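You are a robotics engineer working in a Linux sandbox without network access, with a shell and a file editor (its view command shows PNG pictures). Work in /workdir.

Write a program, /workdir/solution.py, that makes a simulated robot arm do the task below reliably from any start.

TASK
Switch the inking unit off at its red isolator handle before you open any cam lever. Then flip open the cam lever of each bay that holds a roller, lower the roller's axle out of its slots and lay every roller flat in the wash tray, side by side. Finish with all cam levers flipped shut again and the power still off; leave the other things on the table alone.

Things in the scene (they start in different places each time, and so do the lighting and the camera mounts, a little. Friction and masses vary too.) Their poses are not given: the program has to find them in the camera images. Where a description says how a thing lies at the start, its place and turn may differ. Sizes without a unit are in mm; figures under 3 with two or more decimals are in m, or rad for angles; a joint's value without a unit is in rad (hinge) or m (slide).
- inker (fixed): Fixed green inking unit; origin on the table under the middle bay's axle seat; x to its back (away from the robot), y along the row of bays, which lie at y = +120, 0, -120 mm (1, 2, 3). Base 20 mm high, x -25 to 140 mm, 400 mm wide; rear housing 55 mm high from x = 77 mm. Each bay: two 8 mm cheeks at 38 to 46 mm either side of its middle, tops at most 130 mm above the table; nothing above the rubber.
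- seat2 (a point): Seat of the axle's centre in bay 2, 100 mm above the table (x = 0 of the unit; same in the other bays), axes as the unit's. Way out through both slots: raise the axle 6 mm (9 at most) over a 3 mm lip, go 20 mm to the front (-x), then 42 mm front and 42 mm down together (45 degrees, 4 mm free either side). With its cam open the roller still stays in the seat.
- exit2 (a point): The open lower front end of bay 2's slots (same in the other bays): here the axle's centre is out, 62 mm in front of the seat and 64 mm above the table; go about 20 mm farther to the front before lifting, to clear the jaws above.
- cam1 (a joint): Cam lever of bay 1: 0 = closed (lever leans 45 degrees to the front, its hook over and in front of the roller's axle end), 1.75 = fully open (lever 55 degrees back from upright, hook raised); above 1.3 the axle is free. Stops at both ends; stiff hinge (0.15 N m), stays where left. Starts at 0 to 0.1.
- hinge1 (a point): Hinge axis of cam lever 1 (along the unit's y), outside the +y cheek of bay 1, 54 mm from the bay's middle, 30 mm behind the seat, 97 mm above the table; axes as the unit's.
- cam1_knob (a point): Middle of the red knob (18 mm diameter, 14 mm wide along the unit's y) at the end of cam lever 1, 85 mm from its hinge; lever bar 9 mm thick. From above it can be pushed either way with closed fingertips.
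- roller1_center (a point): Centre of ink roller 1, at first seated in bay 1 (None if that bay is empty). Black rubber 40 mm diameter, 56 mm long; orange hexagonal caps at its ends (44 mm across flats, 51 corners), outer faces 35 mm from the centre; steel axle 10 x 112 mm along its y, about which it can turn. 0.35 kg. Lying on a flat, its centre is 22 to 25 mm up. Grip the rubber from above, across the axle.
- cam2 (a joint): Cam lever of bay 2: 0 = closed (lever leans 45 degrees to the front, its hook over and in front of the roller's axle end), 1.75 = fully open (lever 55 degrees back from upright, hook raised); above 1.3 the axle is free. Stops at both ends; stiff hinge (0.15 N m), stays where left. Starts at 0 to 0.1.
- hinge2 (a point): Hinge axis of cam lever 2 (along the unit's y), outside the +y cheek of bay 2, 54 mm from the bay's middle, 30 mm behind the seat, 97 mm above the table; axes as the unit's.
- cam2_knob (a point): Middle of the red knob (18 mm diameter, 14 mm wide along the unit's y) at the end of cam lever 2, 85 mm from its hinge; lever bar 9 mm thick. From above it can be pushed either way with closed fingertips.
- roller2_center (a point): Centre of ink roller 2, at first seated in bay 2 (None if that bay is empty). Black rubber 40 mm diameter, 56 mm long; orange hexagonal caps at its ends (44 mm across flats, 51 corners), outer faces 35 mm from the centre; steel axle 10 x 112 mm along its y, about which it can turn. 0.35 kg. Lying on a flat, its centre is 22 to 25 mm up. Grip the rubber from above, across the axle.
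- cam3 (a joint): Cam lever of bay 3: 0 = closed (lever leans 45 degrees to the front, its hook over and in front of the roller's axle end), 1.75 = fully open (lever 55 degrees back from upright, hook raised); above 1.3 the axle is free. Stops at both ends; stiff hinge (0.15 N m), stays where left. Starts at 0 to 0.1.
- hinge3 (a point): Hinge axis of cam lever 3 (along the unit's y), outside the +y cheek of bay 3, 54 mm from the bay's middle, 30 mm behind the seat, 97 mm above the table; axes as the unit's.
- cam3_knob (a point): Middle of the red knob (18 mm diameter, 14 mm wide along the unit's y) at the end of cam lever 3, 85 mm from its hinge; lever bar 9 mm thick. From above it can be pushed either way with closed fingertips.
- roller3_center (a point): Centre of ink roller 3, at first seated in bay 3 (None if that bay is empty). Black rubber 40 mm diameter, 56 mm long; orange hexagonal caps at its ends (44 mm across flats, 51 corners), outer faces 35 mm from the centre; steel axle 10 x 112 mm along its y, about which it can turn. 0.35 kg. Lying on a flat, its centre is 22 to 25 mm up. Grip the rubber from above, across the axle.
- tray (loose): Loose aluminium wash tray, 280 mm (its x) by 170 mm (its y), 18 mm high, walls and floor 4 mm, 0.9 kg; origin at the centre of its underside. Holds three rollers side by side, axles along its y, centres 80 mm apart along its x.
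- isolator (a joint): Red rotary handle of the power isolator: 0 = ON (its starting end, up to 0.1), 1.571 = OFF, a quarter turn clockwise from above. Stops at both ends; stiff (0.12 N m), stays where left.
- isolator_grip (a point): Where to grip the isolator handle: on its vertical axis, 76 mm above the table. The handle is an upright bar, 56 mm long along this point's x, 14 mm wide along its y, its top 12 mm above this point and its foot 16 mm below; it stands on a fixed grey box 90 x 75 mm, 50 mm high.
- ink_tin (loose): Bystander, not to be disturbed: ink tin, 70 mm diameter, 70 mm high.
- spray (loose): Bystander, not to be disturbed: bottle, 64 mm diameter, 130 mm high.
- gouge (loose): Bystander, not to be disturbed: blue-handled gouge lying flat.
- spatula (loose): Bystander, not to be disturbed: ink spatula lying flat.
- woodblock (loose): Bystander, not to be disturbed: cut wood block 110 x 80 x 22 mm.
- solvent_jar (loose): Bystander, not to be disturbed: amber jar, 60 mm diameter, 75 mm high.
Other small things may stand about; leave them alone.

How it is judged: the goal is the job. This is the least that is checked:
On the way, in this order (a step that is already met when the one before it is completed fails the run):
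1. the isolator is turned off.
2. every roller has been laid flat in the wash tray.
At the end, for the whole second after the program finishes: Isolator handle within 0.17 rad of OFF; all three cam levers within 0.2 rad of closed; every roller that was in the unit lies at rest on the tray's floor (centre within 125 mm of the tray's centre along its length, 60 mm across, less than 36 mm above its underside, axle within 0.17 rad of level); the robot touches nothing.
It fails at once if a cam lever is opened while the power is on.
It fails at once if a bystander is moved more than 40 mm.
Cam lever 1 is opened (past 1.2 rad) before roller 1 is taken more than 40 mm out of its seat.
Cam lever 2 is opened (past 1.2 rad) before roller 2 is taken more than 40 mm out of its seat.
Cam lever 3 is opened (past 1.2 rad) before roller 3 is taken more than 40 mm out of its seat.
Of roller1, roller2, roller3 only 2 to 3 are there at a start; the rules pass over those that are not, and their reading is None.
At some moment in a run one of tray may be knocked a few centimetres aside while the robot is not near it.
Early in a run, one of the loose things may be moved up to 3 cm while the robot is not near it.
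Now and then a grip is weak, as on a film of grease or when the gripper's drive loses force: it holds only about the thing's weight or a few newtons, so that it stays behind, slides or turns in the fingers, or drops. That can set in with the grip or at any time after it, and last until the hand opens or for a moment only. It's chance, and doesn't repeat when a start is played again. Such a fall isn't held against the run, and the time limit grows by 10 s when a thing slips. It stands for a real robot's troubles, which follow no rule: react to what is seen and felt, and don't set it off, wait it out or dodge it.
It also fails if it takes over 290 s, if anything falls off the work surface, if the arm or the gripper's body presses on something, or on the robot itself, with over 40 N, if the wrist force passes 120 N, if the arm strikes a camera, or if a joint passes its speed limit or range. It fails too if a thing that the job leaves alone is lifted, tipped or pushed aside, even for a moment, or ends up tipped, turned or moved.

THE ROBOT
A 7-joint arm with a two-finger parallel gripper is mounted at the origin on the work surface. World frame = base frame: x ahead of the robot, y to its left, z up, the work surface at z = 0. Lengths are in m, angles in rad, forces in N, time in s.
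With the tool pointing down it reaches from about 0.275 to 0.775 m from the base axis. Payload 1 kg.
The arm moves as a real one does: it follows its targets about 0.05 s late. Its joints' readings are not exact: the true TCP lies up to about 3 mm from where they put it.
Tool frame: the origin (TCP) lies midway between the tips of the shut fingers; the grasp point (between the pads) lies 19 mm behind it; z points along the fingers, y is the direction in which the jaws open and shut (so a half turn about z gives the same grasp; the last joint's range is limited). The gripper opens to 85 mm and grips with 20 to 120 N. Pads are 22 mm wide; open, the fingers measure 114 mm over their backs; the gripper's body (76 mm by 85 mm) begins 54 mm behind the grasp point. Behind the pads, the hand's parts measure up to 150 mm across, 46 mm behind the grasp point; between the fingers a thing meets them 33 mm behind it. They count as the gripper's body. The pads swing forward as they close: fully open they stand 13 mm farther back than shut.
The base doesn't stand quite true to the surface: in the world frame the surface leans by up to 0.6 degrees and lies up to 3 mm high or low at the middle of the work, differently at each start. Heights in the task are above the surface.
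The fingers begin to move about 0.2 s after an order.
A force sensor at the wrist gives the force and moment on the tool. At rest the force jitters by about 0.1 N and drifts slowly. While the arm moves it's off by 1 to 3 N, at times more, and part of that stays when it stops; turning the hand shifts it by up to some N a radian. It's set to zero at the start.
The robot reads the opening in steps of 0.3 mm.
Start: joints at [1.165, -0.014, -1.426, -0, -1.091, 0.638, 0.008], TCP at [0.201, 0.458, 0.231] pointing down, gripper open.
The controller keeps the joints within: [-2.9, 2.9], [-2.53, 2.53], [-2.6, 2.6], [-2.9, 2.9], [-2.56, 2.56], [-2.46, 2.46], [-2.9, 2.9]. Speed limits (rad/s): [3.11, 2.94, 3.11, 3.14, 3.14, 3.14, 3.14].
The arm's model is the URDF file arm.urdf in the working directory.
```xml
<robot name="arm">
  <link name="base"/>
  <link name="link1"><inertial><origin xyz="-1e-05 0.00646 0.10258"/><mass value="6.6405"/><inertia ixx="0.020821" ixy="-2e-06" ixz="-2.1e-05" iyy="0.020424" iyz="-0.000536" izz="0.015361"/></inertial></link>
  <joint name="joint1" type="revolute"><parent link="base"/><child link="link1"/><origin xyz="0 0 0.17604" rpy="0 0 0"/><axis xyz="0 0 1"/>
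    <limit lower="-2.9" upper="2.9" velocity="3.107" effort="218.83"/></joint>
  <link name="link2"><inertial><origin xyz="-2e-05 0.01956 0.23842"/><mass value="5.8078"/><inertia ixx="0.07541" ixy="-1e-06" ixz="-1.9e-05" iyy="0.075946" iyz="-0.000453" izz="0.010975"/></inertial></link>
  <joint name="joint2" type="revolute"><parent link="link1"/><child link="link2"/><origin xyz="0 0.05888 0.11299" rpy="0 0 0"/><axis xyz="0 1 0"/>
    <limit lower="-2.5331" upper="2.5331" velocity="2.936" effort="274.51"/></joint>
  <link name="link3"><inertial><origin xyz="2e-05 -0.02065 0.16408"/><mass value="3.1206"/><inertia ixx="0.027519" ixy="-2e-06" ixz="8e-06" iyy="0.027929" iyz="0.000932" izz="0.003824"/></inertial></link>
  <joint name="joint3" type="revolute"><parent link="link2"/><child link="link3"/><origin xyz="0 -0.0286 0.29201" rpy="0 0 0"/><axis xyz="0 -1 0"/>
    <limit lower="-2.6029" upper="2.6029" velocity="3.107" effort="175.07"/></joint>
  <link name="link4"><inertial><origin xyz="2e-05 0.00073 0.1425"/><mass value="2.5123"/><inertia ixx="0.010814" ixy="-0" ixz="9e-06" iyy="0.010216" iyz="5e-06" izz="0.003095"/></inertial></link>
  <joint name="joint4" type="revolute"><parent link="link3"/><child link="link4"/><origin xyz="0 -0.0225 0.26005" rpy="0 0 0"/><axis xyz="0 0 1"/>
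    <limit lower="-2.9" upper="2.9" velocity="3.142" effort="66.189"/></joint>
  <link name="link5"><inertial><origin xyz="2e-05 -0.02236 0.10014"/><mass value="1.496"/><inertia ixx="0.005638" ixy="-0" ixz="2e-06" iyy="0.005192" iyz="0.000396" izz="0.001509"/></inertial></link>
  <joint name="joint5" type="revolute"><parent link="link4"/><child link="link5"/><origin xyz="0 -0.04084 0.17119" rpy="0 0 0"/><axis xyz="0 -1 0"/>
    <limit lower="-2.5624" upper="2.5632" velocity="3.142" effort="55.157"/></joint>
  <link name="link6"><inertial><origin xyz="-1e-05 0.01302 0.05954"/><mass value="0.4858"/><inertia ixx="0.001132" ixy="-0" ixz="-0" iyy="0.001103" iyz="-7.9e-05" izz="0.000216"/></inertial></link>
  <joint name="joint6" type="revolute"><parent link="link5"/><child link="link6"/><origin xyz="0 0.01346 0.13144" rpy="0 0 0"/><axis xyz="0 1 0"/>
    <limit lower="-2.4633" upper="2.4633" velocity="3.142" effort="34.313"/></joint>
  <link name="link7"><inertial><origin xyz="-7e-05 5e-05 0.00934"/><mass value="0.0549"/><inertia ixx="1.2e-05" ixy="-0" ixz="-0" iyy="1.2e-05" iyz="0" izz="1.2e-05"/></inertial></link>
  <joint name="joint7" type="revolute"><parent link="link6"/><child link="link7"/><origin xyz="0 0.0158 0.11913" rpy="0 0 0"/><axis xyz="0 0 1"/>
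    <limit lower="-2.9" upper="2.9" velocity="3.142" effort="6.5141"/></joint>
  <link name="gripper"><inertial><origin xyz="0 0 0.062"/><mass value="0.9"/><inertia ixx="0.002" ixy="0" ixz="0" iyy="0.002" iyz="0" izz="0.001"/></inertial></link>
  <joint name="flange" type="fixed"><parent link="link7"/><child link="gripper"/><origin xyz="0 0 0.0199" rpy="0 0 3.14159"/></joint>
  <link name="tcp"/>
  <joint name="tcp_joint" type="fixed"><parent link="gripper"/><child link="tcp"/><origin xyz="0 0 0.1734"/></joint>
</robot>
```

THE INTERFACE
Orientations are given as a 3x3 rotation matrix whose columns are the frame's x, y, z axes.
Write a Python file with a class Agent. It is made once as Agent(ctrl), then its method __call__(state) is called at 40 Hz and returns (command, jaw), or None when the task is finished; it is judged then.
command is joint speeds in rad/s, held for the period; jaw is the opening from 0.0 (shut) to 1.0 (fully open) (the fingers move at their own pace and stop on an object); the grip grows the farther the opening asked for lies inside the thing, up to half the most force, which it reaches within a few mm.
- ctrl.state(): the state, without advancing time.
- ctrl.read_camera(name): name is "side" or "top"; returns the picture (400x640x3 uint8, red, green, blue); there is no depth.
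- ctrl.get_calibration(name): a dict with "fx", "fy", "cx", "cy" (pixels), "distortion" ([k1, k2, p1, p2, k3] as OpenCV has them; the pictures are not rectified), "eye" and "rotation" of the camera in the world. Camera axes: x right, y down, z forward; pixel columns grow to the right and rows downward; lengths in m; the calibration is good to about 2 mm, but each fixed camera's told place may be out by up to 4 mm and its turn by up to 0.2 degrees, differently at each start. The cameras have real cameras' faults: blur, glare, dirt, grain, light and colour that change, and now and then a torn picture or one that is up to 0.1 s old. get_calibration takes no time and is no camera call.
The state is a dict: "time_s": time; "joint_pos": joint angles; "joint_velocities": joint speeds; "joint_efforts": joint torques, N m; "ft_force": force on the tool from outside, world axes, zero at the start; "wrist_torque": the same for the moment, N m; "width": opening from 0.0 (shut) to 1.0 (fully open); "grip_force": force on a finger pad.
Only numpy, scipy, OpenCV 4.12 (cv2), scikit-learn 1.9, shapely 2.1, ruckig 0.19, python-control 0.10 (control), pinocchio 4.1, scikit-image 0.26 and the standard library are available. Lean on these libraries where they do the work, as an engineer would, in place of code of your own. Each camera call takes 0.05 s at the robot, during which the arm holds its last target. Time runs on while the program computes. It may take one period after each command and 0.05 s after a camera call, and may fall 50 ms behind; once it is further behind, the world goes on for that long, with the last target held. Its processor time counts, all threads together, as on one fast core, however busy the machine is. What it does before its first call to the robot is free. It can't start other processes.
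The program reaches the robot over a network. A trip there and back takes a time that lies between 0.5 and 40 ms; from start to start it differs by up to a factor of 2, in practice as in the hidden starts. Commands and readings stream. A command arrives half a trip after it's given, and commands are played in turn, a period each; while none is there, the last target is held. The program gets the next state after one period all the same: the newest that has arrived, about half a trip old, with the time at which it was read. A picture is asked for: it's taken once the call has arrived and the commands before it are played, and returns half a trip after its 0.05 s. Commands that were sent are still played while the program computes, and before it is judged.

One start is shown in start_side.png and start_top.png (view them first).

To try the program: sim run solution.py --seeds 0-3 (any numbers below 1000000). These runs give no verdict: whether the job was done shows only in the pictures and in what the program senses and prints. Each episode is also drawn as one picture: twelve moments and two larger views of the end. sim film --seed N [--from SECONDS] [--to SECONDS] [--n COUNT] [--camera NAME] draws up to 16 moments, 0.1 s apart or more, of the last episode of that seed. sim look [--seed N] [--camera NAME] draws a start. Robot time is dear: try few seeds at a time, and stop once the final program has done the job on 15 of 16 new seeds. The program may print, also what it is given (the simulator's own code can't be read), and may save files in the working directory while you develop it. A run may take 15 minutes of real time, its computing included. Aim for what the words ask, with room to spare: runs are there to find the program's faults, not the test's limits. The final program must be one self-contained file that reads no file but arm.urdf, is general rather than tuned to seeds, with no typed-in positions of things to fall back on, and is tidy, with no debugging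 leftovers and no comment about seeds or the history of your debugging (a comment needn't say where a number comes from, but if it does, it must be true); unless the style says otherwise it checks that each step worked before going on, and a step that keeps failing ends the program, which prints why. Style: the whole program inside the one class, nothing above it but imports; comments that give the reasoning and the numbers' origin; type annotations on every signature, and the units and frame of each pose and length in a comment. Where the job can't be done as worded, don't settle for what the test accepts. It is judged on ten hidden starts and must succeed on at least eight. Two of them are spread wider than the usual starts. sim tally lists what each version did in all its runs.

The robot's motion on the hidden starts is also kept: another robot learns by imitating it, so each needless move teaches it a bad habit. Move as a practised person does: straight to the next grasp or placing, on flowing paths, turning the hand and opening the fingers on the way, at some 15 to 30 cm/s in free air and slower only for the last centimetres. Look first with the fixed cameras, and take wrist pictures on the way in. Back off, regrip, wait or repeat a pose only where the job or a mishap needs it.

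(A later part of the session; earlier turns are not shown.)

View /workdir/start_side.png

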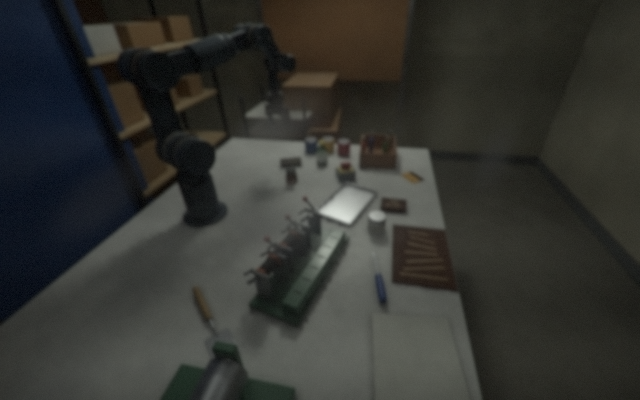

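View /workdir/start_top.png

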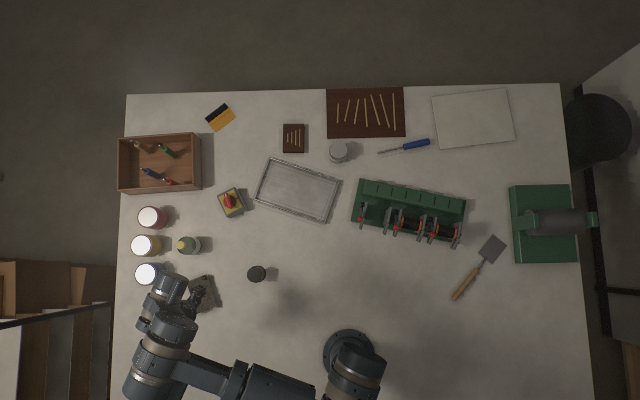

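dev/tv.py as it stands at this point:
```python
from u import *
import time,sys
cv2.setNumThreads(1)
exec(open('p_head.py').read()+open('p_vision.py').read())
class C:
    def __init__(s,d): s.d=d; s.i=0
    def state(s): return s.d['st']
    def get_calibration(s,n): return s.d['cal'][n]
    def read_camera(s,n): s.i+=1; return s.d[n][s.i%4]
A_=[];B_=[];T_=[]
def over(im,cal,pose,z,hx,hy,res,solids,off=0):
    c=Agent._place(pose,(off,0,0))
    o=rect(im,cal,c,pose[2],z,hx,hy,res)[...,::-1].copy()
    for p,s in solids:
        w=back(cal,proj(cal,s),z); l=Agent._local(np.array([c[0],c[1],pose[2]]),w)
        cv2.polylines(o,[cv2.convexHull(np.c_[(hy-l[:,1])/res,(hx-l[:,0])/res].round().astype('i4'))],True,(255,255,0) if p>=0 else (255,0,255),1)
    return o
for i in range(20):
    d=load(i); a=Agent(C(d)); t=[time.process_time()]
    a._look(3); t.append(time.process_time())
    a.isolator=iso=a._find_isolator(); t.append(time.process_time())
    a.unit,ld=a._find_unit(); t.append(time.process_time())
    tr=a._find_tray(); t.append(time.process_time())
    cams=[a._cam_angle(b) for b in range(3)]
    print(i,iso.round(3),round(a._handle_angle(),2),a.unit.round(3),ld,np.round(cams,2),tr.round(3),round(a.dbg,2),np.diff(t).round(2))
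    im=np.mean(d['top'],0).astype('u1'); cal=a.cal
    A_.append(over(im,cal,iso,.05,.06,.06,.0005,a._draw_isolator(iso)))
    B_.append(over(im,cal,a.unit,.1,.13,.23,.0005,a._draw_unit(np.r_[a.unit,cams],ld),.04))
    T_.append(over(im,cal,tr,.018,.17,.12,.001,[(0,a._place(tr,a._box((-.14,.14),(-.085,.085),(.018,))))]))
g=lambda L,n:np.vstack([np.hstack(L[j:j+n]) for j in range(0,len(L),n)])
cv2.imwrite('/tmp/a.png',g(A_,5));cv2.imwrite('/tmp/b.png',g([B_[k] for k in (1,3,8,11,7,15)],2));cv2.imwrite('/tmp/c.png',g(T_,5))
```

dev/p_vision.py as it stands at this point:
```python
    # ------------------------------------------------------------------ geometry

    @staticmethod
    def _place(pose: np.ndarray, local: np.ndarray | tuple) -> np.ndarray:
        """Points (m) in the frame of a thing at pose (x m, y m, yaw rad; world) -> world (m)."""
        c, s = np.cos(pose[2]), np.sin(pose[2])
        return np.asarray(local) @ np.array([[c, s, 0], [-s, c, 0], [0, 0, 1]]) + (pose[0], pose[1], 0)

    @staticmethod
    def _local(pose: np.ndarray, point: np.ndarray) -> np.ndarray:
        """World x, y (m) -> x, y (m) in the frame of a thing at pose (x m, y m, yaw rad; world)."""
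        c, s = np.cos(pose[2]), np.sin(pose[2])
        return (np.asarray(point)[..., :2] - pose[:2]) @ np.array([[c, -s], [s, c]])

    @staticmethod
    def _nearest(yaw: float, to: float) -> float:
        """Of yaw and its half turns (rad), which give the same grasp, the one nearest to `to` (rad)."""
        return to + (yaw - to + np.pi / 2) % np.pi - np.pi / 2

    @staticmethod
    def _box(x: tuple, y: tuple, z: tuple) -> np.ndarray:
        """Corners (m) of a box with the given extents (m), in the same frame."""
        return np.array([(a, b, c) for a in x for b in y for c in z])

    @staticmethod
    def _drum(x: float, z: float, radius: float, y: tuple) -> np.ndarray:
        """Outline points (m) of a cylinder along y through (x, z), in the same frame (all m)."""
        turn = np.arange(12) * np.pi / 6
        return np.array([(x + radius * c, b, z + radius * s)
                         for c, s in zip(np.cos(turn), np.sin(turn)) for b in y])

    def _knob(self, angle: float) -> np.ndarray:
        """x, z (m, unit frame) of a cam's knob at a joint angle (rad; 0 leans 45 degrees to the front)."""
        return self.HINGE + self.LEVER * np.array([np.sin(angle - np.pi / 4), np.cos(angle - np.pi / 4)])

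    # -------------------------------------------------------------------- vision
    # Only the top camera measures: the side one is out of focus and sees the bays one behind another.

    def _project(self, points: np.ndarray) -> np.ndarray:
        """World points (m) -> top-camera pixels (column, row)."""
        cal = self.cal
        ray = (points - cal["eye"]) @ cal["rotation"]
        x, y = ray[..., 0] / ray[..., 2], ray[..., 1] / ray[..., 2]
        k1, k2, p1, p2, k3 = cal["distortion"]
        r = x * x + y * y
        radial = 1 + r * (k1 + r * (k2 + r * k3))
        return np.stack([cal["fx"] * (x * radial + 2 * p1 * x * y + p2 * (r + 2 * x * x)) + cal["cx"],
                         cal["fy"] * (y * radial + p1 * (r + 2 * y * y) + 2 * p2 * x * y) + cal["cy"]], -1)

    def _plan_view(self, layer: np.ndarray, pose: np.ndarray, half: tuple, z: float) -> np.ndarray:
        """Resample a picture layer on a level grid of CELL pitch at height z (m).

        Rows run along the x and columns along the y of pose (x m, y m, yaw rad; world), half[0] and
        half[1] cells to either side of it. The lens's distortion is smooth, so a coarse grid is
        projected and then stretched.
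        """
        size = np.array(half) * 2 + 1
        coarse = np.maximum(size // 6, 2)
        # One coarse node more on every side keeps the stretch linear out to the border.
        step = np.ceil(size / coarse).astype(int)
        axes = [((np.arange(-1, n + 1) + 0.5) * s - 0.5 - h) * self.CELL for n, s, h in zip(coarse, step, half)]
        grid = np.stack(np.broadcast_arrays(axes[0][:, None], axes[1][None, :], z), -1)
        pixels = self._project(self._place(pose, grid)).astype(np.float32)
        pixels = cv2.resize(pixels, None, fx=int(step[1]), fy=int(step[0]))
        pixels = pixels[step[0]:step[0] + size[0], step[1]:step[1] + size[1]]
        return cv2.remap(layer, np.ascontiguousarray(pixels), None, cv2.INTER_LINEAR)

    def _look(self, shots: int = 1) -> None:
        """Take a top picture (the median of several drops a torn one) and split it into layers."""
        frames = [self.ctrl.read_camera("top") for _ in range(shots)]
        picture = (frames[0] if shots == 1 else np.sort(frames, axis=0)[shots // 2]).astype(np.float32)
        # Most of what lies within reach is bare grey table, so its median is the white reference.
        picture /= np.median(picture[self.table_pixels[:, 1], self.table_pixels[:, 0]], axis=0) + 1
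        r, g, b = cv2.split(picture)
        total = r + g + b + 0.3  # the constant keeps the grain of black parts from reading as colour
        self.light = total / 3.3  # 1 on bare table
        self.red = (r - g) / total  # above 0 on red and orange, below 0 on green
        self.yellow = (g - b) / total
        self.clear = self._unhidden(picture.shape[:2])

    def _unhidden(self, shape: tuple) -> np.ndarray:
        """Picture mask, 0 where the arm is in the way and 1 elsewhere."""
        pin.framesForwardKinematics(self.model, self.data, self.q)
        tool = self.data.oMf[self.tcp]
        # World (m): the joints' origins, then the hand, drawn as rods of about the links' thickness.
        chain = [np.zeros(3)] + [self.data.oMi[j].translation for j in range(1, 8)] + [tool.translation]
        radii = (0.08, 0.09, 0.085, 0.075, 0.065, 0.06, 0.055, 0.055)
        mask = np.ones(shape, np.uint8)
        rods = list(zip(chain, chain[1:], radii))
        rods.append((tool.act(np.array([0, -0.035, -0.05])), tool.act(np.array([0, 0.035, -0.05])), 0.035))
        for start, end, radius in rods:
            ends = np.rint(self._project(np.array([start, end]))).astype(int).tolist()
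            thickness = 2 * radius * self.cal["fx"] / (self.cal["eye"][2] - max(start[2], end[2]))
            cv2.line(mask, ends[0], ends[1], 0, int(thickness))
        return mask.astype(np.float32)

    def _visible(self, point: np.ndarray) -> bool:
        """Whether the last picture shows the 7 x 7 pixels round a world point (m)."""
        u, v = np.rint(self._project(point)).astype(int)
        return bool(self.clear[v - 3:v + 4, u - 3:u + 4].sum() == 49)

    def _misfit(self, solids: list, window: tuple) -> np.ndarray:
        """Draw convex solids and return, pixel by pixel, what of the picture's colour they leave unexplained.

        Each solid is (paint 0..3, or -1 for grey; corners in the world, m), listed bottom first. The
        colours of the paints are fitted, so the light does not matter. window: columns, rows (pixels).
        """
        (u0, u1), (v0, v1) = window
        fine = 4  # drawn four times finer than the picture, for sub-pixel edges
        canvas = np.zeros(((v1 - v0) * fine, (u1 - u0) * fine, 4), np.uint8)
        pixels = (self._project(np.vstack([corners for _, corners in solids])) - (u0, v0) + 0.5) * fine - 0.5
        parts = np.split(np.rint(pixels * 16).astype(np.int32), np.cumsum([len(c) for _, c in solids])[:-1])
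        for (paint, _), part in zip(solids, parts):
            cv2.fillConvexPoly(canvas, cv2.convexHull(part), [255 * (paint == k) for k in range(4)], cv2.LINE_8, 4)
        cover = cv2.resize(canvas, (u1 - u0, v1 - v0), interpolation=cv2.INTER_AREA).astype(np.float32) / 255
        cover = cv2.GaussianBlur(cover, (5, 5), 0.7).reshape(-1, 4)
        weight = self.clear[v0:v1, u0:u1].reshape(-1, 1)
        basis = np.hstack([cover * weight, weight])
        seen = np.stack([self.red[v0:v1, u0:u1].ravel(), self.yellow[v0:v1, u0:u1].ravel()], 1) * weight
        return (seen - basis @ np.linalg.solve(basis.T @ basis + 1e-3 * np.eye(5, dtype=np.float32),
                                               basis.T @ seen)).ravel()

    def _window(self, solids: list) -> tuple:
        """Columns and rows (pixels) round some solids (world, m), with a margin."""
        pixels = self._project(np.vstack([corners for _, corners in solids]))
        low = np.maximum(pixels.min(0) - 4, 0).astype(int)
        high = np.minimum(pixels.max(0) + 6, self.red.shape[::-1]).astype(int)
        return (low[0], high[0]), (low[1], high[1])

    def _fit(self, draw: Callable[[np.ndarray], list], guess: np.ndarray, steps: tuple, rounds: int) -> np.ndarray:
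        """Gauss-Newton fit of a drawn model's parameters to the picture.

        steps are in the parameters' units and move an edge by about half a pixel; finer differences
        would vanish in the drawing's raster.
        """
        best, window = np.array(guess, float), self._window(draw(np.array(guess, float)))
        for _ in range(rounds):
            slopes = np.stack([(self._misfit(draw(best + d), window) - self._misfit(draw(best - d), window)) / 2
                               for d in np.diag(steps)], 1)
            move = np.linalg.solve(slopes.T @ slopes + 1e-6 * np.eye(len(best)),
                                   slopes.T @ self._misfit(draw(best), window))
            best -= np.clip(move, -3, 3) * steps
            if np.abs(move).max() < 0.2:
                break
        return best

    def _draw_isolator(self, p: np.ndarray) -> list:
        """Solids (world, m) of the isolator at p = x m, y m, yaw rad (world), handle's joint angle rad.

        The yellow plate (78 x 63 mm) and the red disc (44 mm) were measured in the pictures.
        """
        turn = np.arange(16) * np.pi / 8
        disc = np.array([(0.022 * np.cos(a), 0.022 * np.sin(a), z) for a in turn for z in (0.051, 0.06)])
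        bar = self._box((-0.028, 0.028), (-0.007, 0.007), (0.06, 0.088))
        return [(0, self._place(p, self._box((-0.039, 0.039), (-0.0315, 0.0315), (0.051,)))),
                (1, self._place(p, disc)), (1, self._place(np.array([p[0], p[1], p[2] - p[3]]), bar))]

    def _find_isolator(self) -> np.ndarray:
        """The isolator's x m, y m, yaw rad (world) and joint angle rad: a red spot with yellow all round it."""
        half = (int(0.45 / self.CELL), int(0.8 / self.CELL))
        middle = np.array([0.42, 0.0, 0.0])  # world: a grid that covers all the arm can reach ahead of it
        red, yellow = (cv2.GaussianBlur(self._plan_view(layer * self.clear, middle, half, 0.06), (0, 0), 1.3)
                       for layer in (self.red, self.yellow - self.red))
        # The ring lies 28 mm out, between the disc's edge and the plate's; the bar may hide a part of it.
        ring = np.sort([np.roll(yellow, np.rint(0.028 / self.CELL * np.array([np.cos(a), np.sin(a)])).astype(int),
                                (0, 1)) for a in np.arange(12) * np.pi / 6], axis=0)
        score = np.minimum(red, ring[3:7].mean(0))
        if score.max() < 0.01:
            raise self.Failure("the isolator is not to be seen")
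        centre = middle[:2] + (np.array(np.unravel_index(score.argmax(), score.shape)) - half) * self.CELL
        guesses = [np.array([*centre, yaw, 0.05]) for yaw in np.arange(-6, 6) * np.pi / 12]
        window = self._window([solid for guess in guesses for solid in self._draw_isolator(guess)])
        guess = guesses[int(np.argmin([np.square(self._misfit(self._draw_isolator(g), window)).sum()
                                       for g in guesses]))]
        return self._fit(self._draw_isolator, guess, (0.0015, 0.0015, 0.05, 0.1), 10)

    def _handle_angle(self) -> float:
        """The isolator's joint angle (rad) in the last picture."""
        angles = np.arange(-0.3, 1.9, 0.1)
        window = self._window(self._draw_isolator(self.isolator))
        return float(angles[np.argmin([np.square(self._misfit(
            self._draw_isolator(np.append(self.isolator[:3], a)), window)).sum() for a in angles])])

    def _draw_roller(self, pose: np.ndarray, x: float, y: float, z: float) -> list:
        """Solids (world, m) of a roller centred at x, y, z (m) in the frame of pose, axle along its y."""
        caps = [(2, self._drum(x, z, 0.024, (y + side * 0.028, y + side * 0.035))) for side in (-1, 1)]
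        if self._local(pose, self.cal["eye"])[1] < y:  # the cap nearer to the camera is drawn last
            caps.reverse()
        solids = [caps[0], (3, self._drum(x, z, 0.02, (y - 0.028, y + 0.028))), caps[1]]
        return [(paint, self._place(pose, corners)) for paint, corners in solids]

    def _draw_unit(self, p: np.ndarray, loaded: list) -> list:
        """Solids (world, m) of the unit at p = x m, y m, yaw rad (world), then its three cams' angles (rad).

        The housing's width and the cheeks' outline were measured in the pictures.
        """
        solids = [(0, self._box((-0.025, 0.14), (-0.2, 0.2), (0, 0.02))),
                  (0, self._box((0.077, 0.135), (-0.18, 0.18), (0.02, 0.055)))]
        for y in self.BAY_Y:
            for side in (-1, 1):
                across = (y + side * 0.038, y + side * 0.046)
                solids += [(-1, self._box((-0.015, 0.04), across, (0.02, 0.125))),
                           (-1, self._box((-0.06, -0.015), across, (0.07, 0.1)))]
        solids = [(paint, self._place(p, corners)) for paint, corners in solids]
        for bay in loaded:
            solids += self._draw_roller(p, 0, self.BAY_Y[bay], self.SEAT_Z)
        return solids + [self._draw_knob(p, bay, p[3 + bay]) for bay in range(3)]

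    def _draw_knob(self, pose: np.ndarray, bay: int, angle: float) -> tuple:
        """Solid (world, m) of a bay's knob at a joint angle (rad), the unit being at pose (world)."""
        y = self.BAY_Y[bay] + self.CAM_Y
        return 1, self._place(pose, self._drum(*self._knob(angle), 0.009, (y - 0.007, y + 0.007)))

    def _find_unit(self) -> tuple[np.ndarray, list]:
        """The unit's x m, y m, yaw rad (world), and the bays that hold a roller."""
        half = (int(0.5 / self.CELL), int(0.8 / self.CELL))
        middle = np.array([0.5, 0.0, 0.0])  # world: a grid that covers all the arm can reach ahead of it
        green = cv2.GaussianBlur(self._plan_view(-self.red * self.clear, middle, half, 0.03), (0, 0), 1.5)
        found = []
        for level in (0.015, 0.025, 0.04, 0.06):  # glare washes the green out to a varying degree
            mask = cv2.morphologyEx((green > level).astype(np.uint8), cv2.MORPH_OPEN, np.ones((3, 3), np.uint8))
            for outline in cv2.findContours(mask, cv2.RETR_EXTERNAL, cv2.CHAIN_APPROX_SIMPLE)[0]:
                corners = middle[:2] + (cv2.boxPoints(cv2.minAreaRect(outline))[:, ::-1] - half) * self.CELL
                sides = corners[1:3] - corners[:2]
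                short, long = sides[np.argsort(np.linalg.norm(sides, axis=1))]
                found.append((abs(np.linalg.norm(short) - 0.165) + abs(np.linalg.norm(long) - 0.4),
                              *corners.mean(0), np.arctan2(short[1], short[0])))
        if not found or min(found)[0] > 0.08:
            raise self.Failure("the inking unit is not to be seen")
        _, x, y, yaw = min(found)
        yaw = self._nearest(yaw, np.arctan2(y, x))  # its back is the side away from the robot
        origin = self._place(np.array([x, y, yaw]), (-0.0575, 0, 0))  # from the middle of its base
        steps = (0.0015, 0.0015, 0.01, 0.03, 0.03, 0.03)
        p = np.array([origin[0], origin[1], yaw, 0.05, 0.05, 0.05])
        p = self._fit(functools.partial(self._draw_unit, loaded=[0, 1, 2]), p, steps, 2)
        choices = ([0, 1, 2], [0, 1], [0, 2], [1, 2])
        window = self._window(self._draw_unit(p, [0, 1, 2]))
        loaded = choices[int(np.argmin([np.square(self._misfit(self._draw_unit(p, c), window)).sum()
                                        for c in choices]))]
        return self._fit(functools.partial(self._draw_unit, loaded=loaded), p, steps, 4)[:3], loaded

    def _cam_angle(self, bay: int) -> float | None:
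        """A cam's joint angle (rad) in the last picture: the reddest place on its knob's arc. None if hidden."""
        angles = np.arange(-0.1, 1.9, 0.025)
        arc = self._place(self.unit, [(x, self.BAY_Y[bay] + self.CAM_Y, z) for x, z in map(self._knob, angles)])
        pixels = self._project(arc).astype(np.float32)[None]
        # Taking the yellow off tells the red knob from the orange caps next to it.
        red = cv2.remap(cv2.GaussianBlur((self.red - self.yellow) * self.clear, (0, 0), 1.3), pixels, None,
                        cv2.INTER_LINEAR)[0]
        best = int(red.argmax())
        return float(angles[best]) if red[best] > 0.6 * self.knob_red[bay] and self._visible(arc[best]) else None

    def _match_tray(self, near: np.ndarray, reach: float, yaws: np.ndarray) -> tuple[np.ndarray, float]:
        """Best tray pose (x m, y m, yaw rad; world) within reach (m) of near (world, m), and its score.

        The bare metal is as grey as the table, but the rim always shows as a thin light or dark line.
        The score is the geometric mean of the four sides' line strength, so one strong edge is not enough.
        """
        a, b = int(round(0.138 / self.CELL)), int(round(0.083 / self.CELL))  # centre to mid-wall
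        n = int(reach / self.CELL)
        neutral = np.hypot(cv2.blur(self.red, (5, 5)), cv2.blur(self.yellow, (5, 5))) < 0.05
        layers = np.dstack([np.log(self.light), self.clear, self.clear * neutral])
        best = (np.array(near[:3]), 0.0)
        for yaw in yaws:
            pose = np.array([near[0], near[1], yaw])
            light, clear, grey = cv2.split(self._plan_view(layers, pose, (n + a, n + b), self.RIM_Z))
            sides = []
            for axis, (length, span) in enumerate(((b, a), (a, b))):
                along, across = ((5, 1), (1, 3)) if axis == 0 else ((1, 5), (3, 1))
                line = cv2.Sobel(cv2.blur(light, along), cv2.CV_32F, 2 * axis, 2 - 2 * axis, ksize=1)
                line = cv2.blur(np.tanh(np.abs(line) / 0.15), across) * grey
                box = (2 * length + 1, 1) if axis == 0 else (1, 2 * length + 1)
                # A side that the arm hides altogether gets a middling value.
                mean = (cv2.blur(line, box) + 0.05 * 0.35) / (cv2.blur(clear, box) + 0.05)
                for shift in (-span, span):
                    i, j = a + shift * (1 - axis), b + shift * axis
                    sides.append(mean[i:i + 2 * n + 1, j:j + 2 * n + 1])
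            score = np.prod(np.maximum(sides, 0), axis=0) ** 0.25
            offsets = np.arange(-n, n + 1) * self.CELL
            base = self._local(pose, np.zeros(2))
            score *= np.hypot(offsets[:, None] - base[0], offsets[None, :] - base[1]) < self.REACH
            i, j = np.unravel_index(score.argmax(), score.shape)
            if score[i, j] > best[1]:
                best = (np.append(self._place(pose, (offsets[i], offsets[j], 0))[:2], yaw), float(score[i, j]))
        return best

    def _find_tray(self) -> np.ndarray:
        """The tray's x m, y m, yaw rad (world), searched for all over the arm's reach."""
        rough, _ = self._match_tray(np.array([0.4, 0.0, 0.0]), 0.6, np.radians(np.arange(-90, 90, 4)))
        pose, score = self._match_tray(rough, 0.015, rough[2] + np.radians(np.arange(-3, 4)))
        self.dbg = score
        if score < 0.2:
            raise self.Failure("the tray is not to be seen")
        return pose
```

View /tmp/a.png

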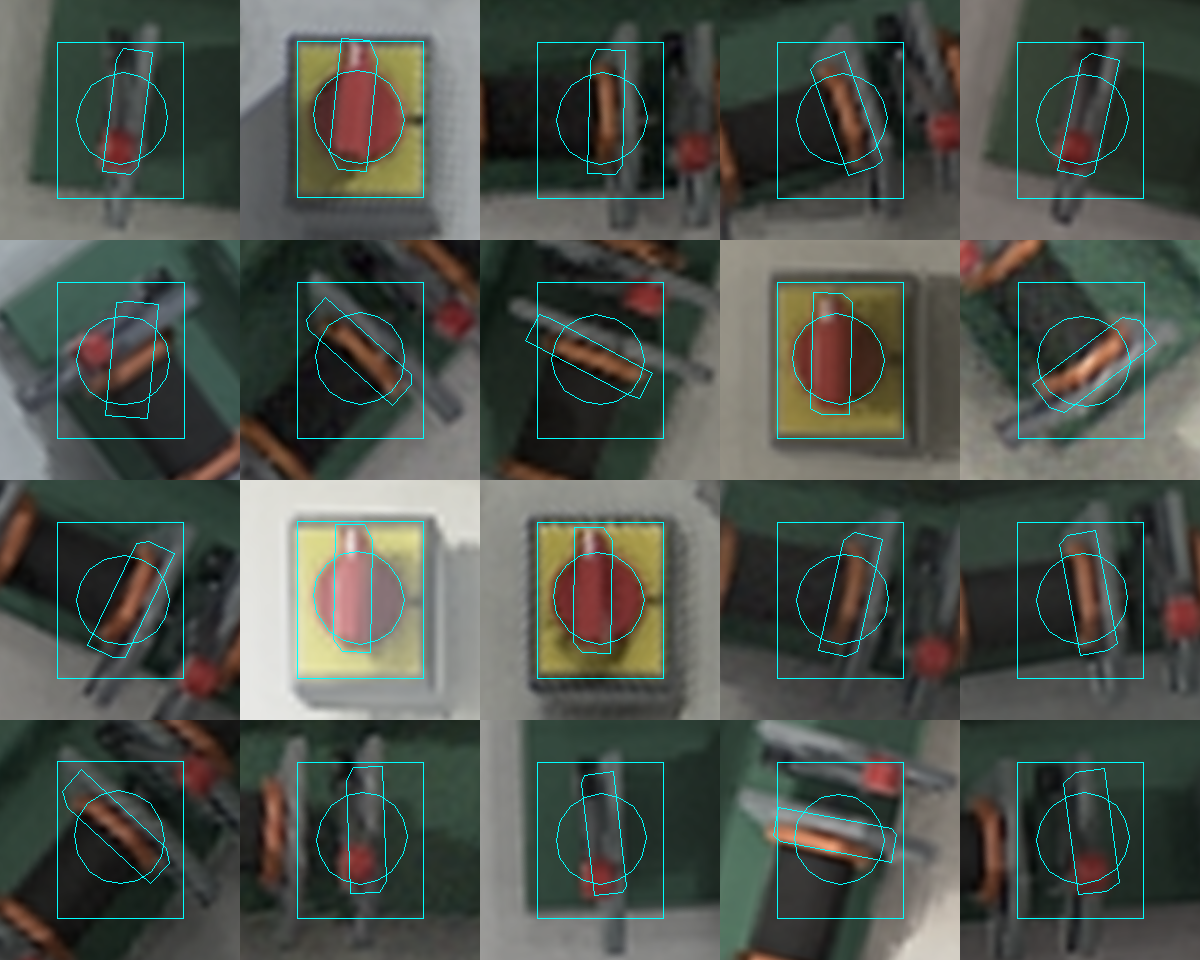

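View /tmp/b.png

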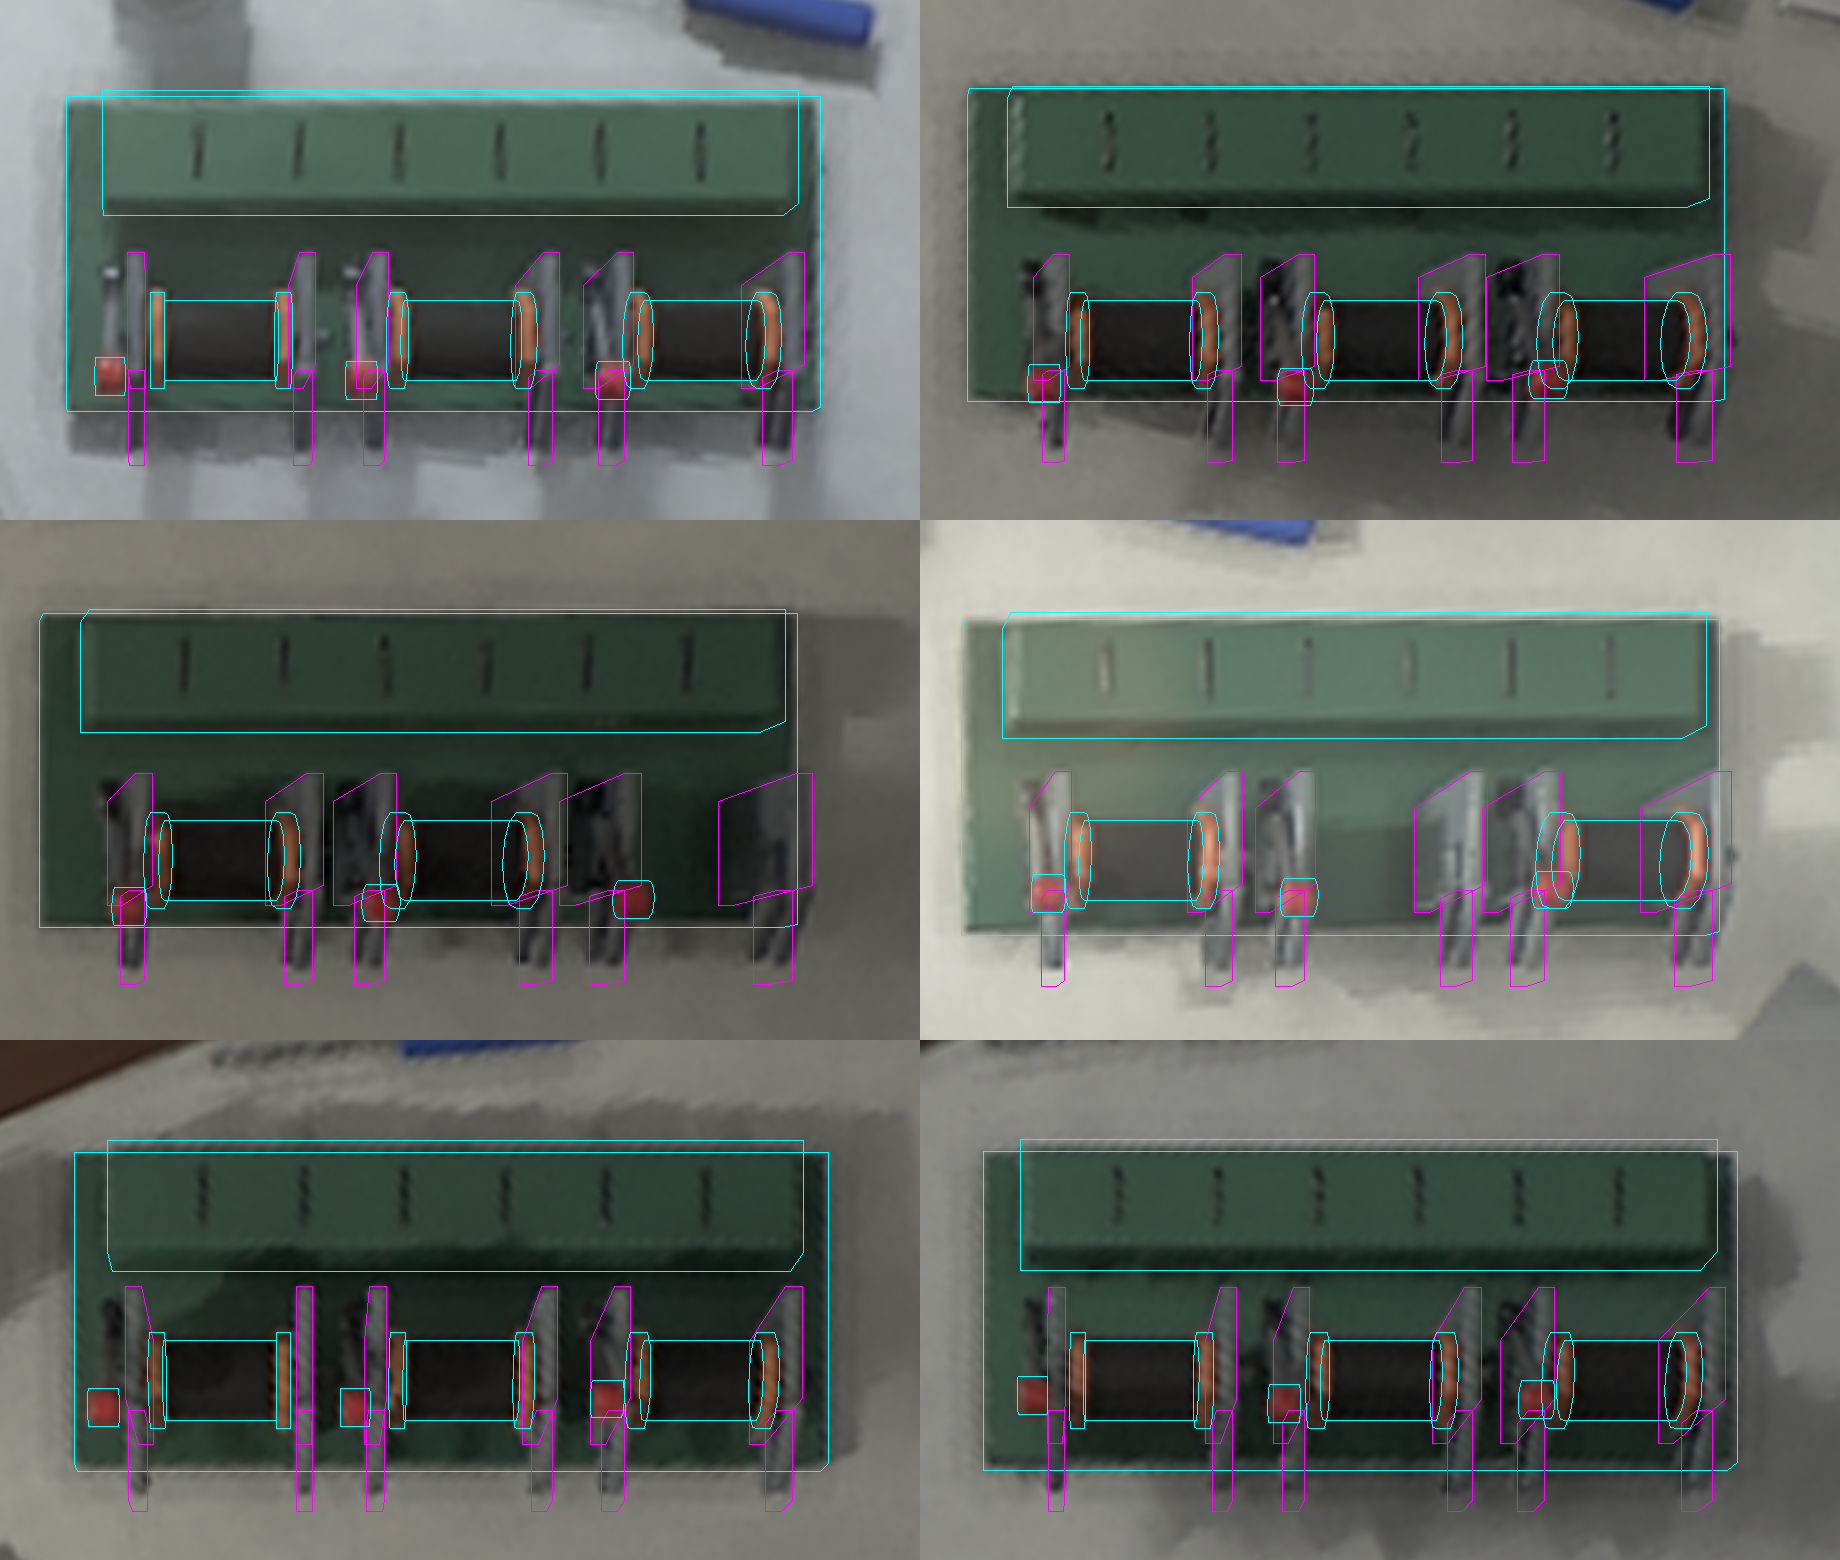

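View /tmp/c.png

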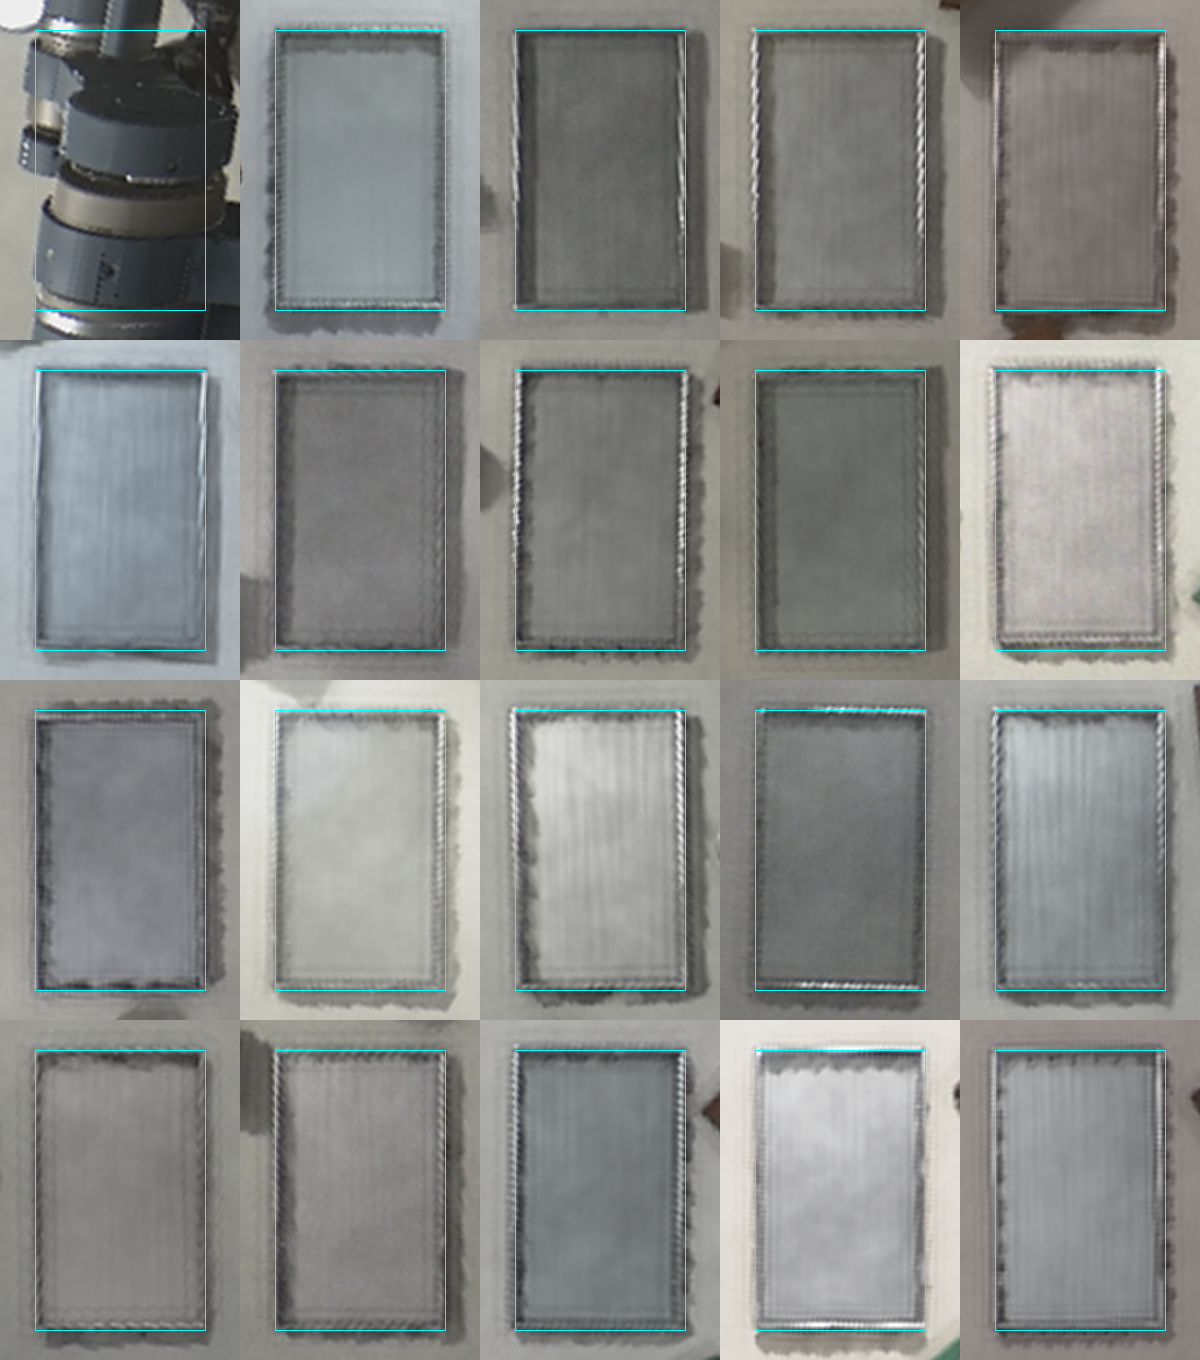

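```bash
cd /workdir/dev; python - <<'E'
s=open('p_vision.py').read()
s=s.replace("(self.red, self.yellow - self.red))","(self.red - self.yellow, self.yellow - np.abs(self.red)))")
s=s.replace("score = np.minimum(red, ring[3:7].mean(0))","score = np.sqrt(np.maximum(red, 0) * np.maximum(ring[3:7].mean(0), 0))\n        self.dbg0=np.sort(score[(score==cv2.dilate(score,np.ones((15,15))))])[-3:]")
s=s.replace("(0.077, 0.135)","(0.077, 0.13)").replace("(-0.06, -0.015), across","(-0.055, -0.015), across").replace("(0.02, 0.125)","(0.02, 0.12)")
i=s.index("    def _match_tray"); 
s=s[:i]+'''    def _match_tray(self, near: np.ndarray, reach: float, yaws: np.ndarray, shown: float) -> tuple[np.ndarray, float]:
        """Best tray pose (x m, y m, yaw rad; world) within reach (m) of near (world, m), and its score.

        The bare metal is as grey as the table, but the rim always shows as a thin light or dark line.
        The score is the geometric mean of the four sides' line strength, so one strong edge is not enough.
        Each yaw (rad) is also tried a quarter turn on. At least the share `shown` of the rim must be in view.
        """
        long, short = int(round(0.138 / self.CELL)), int(round(0.083 / self.CELL))  # centre to mid-wall
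        n = int(reach / self.CELL)
        stride = 1 if n < 40 else 2  # a search of the whole table need not try every cell
        offsets = np.arange(-n, n + 1, stride) * self.CELL
        grey = cv2.magnitude(cv2.blur(self.red, (5, 5)), cv2.blur(self.yellow, (5, 5))) < 0.05
        layers = cv2.merge([cv2.log(self.light), self.clear, self.clear * grey])
        best = (np.array(near[:3]), 0.0)
        for yaw in yaws:
            pose = np.array([near[0], near[1], yaw])
            light, clear, usable = cv2.split(self._plan_view(layers, pose, (n + long, n + long), self.RIM_Z))
            lines = []
            for axis, along, across in ((0, (5, 1), (1, 3)), (1, (1, 5), (3, 1))):
                bend = np.abs(cv2.Sobel(cv2.blur(light, along), cv2.CV_32F, 2 * axis, 2 - 2 * axis, ksize=1))
                lines.append(cv2.blur(bend / (bend + 0.08), across) * usable)
            base = self._local(pose, np.zeros(2))
            reachable = np.hypot(offsets[:, None] - base[0], offsets[None, :] - base[1]) < self.REACH
            for turn, halves in ((0.0, (long, short)), (np.pi / 2, (short, long))):
                score, view = reachable.astype(np.float32), 0.0
                for axis in (0, 1):
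                    box = (2 * halves[1] + 1, 1) if axis == 0 else (1, 2 * halves[0] + 1)
                    total, seen = cv2.blur(lines[axis], box), cv2.blur(clear, box)
                    for shift in (-halves[axis], halves[axis]):
                        i, j = long + shift * (1 - axis), long + shift * axis
                        side = np.s_[i:i + 2 * n + 1:stride, j:j + 2 * n + 1:stride]
                        # A side that the arm hides altogether gets a middling strength of 0.3.
                        score *= (total[side] + 0.1 * 0.3) / (seen[side] + 0.1)
                        view = view + seen[side] / 4
                score *= view >= shown
                i, j = np.unravel_index(score.argmax(), score.shape)
                if score[i, j] ** 0.25 > best[1]:
                    centre = self._place(pose, (offsets[i], offsets[j], 0))
                    best = (np.array([centre[0], centre[1], yaw + turn]), float(score[i, j] ** 0.25))
        return best

    def _find_tray(self) -> np.ndarray:
        """The tray's x m, y m, yaw rad (world), searched for all over the arm's reach."""
        rough, s0 = self._match_tray(np.array([0.55, 0.0, 0.0]), 0.5, np.radians(np.arange(0, 90, 4.5)), 0.8)
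        pose, score = self._match_tray(rough, 0.015, rough[2] + np.radians(np.arange(-3, 4)), 0.8)
        keep=self.clear.copy(); u,v=self._project(np.array([pose[0],pose[1],0])).astype(int); self.clear[v-45:v+45,u-45:u+45]=0
        r2,s2=self._match_tray(np.array([0.55, 0.0, 0.0]), 0.5, np.radians(np.arange(0, 90, 4.5)), 0.8); self.clear=keep
        self.dbg = np.r_[s0,score,s2,r2,self.dbg0]
        if score < 0.2:
            raise self.Failure("the tray is not to be seen")
        return pose
'''
open('p_vision.py','w').write(s)
E
sed -i 's/round(a.dbg,2)/a.dbg.round(2)/' tv.py; OMP_NUM_THREADS=1 python tv.py
```

View /tmp/a.png

```text
0 [0.405 0.483 0.126 0.139] 0.1 [ 0.492 -0.308 -0.189] [1, 2] [0.05 0.1  0.1 ] [0.501 0.268 1.92 ] [ 0.43  0.46  0.35  0.56 -0.25  1.41  0.01  0.01  0.06] [0.11 0.16 0.29 0.89]
1 [0.42  0.51  0.913 0.098] 0.1 [ 0.505 -0.069  0.097] [0, 1, 2] [0.07 0.05 0.02] [0.397 0.262 0.515] [ 0.48  0.53  0.35  0.57 -0.13  1.65  0.    0.    0.11] [0.06 0.12 0.29 0.9 ]
2 [ 0.522  0.404  0.624 -0.014] 0.0 [ 0.508 -0.188 -0.064] [0, 1] [0.1  0.05 0.07] [0.529 0.197 3.081] [ 0.57  0.59  0.35  0.57 -0.12  1.49  0.    0.01  0.12] [0.06 0.11 0.27 0.86]
3 [ 0.419  0.407 -0.19   0.138] 0.1 [ 0.498 -0.196  0.283] [0, 1, 2] [0.07 0.05 0.07] [0.554 0.242 0.271] [ 0.53  0.56  0.33  0.54 -0.11  1.88  0.01  0.01  0.07] [0.06 0.1  0.24 0.84]
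4 [ 0.413  0.465 -0.178  0.088] 0.1 [ 0.466 -0.305 -0.076] [1, 2] [0.05 0.07 0.12] [0.628 0.327 0.846] [ 0.51  0.55  0.34  0.52 -0.38  1.49  0.01  0.01  0.06] [0.05 0.1  0.27 0.85]
5 [ 0.537  0.362 -0.27   0.026] 0.1 [ 0.558 -0.274 -0.03 ] [0, 1, 2] [0.12 0.05 0.07] [0.607 0.155 0.061] [ 0.48  0.51  0.33  0.62 -0.21  1.57  0.    0.01  0.06] [0.06 0.1  0.21 0.85]
6 [0.439 0.372 0.442 0.059] 0.1 [ 0.548 -0.183  0.103] [0, 1, 2] [0.05 0.02 0.1 ] [0.61  0.224 0.236] [ 0.49  0.51  0.35  0.6  -0.11  1.65  0.    0.    0.1 ] [0.06 0.1  0.23 0.87]
7 [ 0.553  0.429 -0.366  0.049] 0.1 [ 0.554 -0.149 -0.383] [0, 1, 2] [0.05 0.05 0.1 ] [0.615 0.244 0.567] [ 0.52  0.55  0.38  0.59 -0.23  1.18  0.01  0.01  0.1 ] [0.06 0.12 0.26 0.88]
8 [0.491 0.333 0.068 0.027] 0.0 [ 0.505 -0.272  0.052] [0, 1] [0.02 0.05 0.05] [0.487 0.101 2.95 ] [ 0.46  0.52  0.4   0.56 -0.2   1.65  0.01  0.01  0.11] [0.06 0.1  0.27 0.86]
9 [0.505 0.375 0.55  0.055] 0.0 [ 0.494 -0.146 -0.278] [0, 1, 2] [0.1  0.1  0.05] [0.559 0.193 0.454] [ 0.51  0.52  0.39  0.53 -0.22  1.34  0.    0.    0.06] [0.06 0.09 0.24 0.84]
10 [0.468 0.522 0.3   0.069] 0.0 [ 0.512 -0.279  0.097] [0, 1, 2] [0.07 0.05 0.07] [0.435 0.185 2.47 ] [ 0.54  0.57  0.32  0.56 -0.2   1.65  0.01  0.02  0.14] [0.06 0.11 0.22 0.86]
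11 [0.628 0.274 0.021 0.009] 0.0 [ 0.487 -0.292 -0.075] [0, 2] [0.05 0.02 0.1 ] [0.464 0.07  0.489] [ 0.47  0.48  0.38  0.55 -0.23  1.49  0.    0.    0.06] [0.05 0.11 0.27 0.84]
12 [0.436 0.389 0.537 0.01 ] 0.0 [ 0.54  -0.156  0.182] [0, 1, 2] [0.07 0.05 0.07] [0.637 0.272 2.801] [ 0.55  0.58  0.31  0.59 -0.08  1.73  0.    0.    0.12] [0.06 0.1  0.24 0.85]
13 [ 0.465  0.404 -0.111  0.106] 0.1 [ 0.556 -0.256  0.063] [0, 1] [0.12 0.02 0.07] [0.457 0.113 1.021] [ 0.5   0.5   0.36  0.61 -0.19  1.65  0.    0.    0.05] [0.06 0.1  0.27 0.87]
14 [0.457 0.434 0.354 0.037] 0.0 [ 0.48  -0.13  -0.012] [0, 1, 2] [-0.    0.02  0.12] [0.602 0.276 0.349] [ 0.51  0.55  0.4   0.54 -0.2   1.57  0.    0.01  0.07] [0.06 0.12 0.21 0.83]
15 [0.462 0.35  0.331 0.064] 0.1 [ 0.514 -0.234 -0.429] [0, 1, 2] [0.1  0.07 0.07] [0.42  0.154 0.218] [ 0.52  0.53  0.31  0.54 -0.32  1.18  0.    0.01  0.12] [0.06 0.1  0.26 0.83]
16 [ 0.604  0.348 -0.455  0.03 ] 0.0 [ 0.566 -0.109 -0.253] [0, 1] [0.05 0.07 0.05] [0.425 0.236 2.793] [ 0.54  0.58  0.37  0.6  -0.19  1.34  0.    0.    0.08] [0.06 0.1  0.28 0.82]
17 [0.438 0.439 0.31  0.099] 0.1 [ 0.503 -0.19   0.009] [1, 2] [0.07 0.05 0.02] [0.607 0.21  1.117] [ 0.53  0.57  0.36  0.56 -0.25  1.57  0.01  0.01  0.1 ] [0.06 0.09 0.32 0.84]
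18 [ 0.467  0.462 -0.223  0.093] 0.1 [ 0.488 -0.14  -0.017] [0, 2] [0.02 0.05 0.07] [0.607 0.247 0.864] [ 0.48  0.53  0.37  0.54 -0.2   1.57  0.    0.01  0.1 ] [0.06 0.13 0.2  0.81]
19 [0.373 0.429 0.477 0.086] 0.1 [ 0.532 -0.178  0.039] [0, 1] [0.07 0.05 0.1 ] [0.622 0.259 0.82 ] [ 0.54  0.56  0.29  0.59 -0.1   1.65  0.    0.    0.08] [0.06 0.11 0.26 0.85]
```

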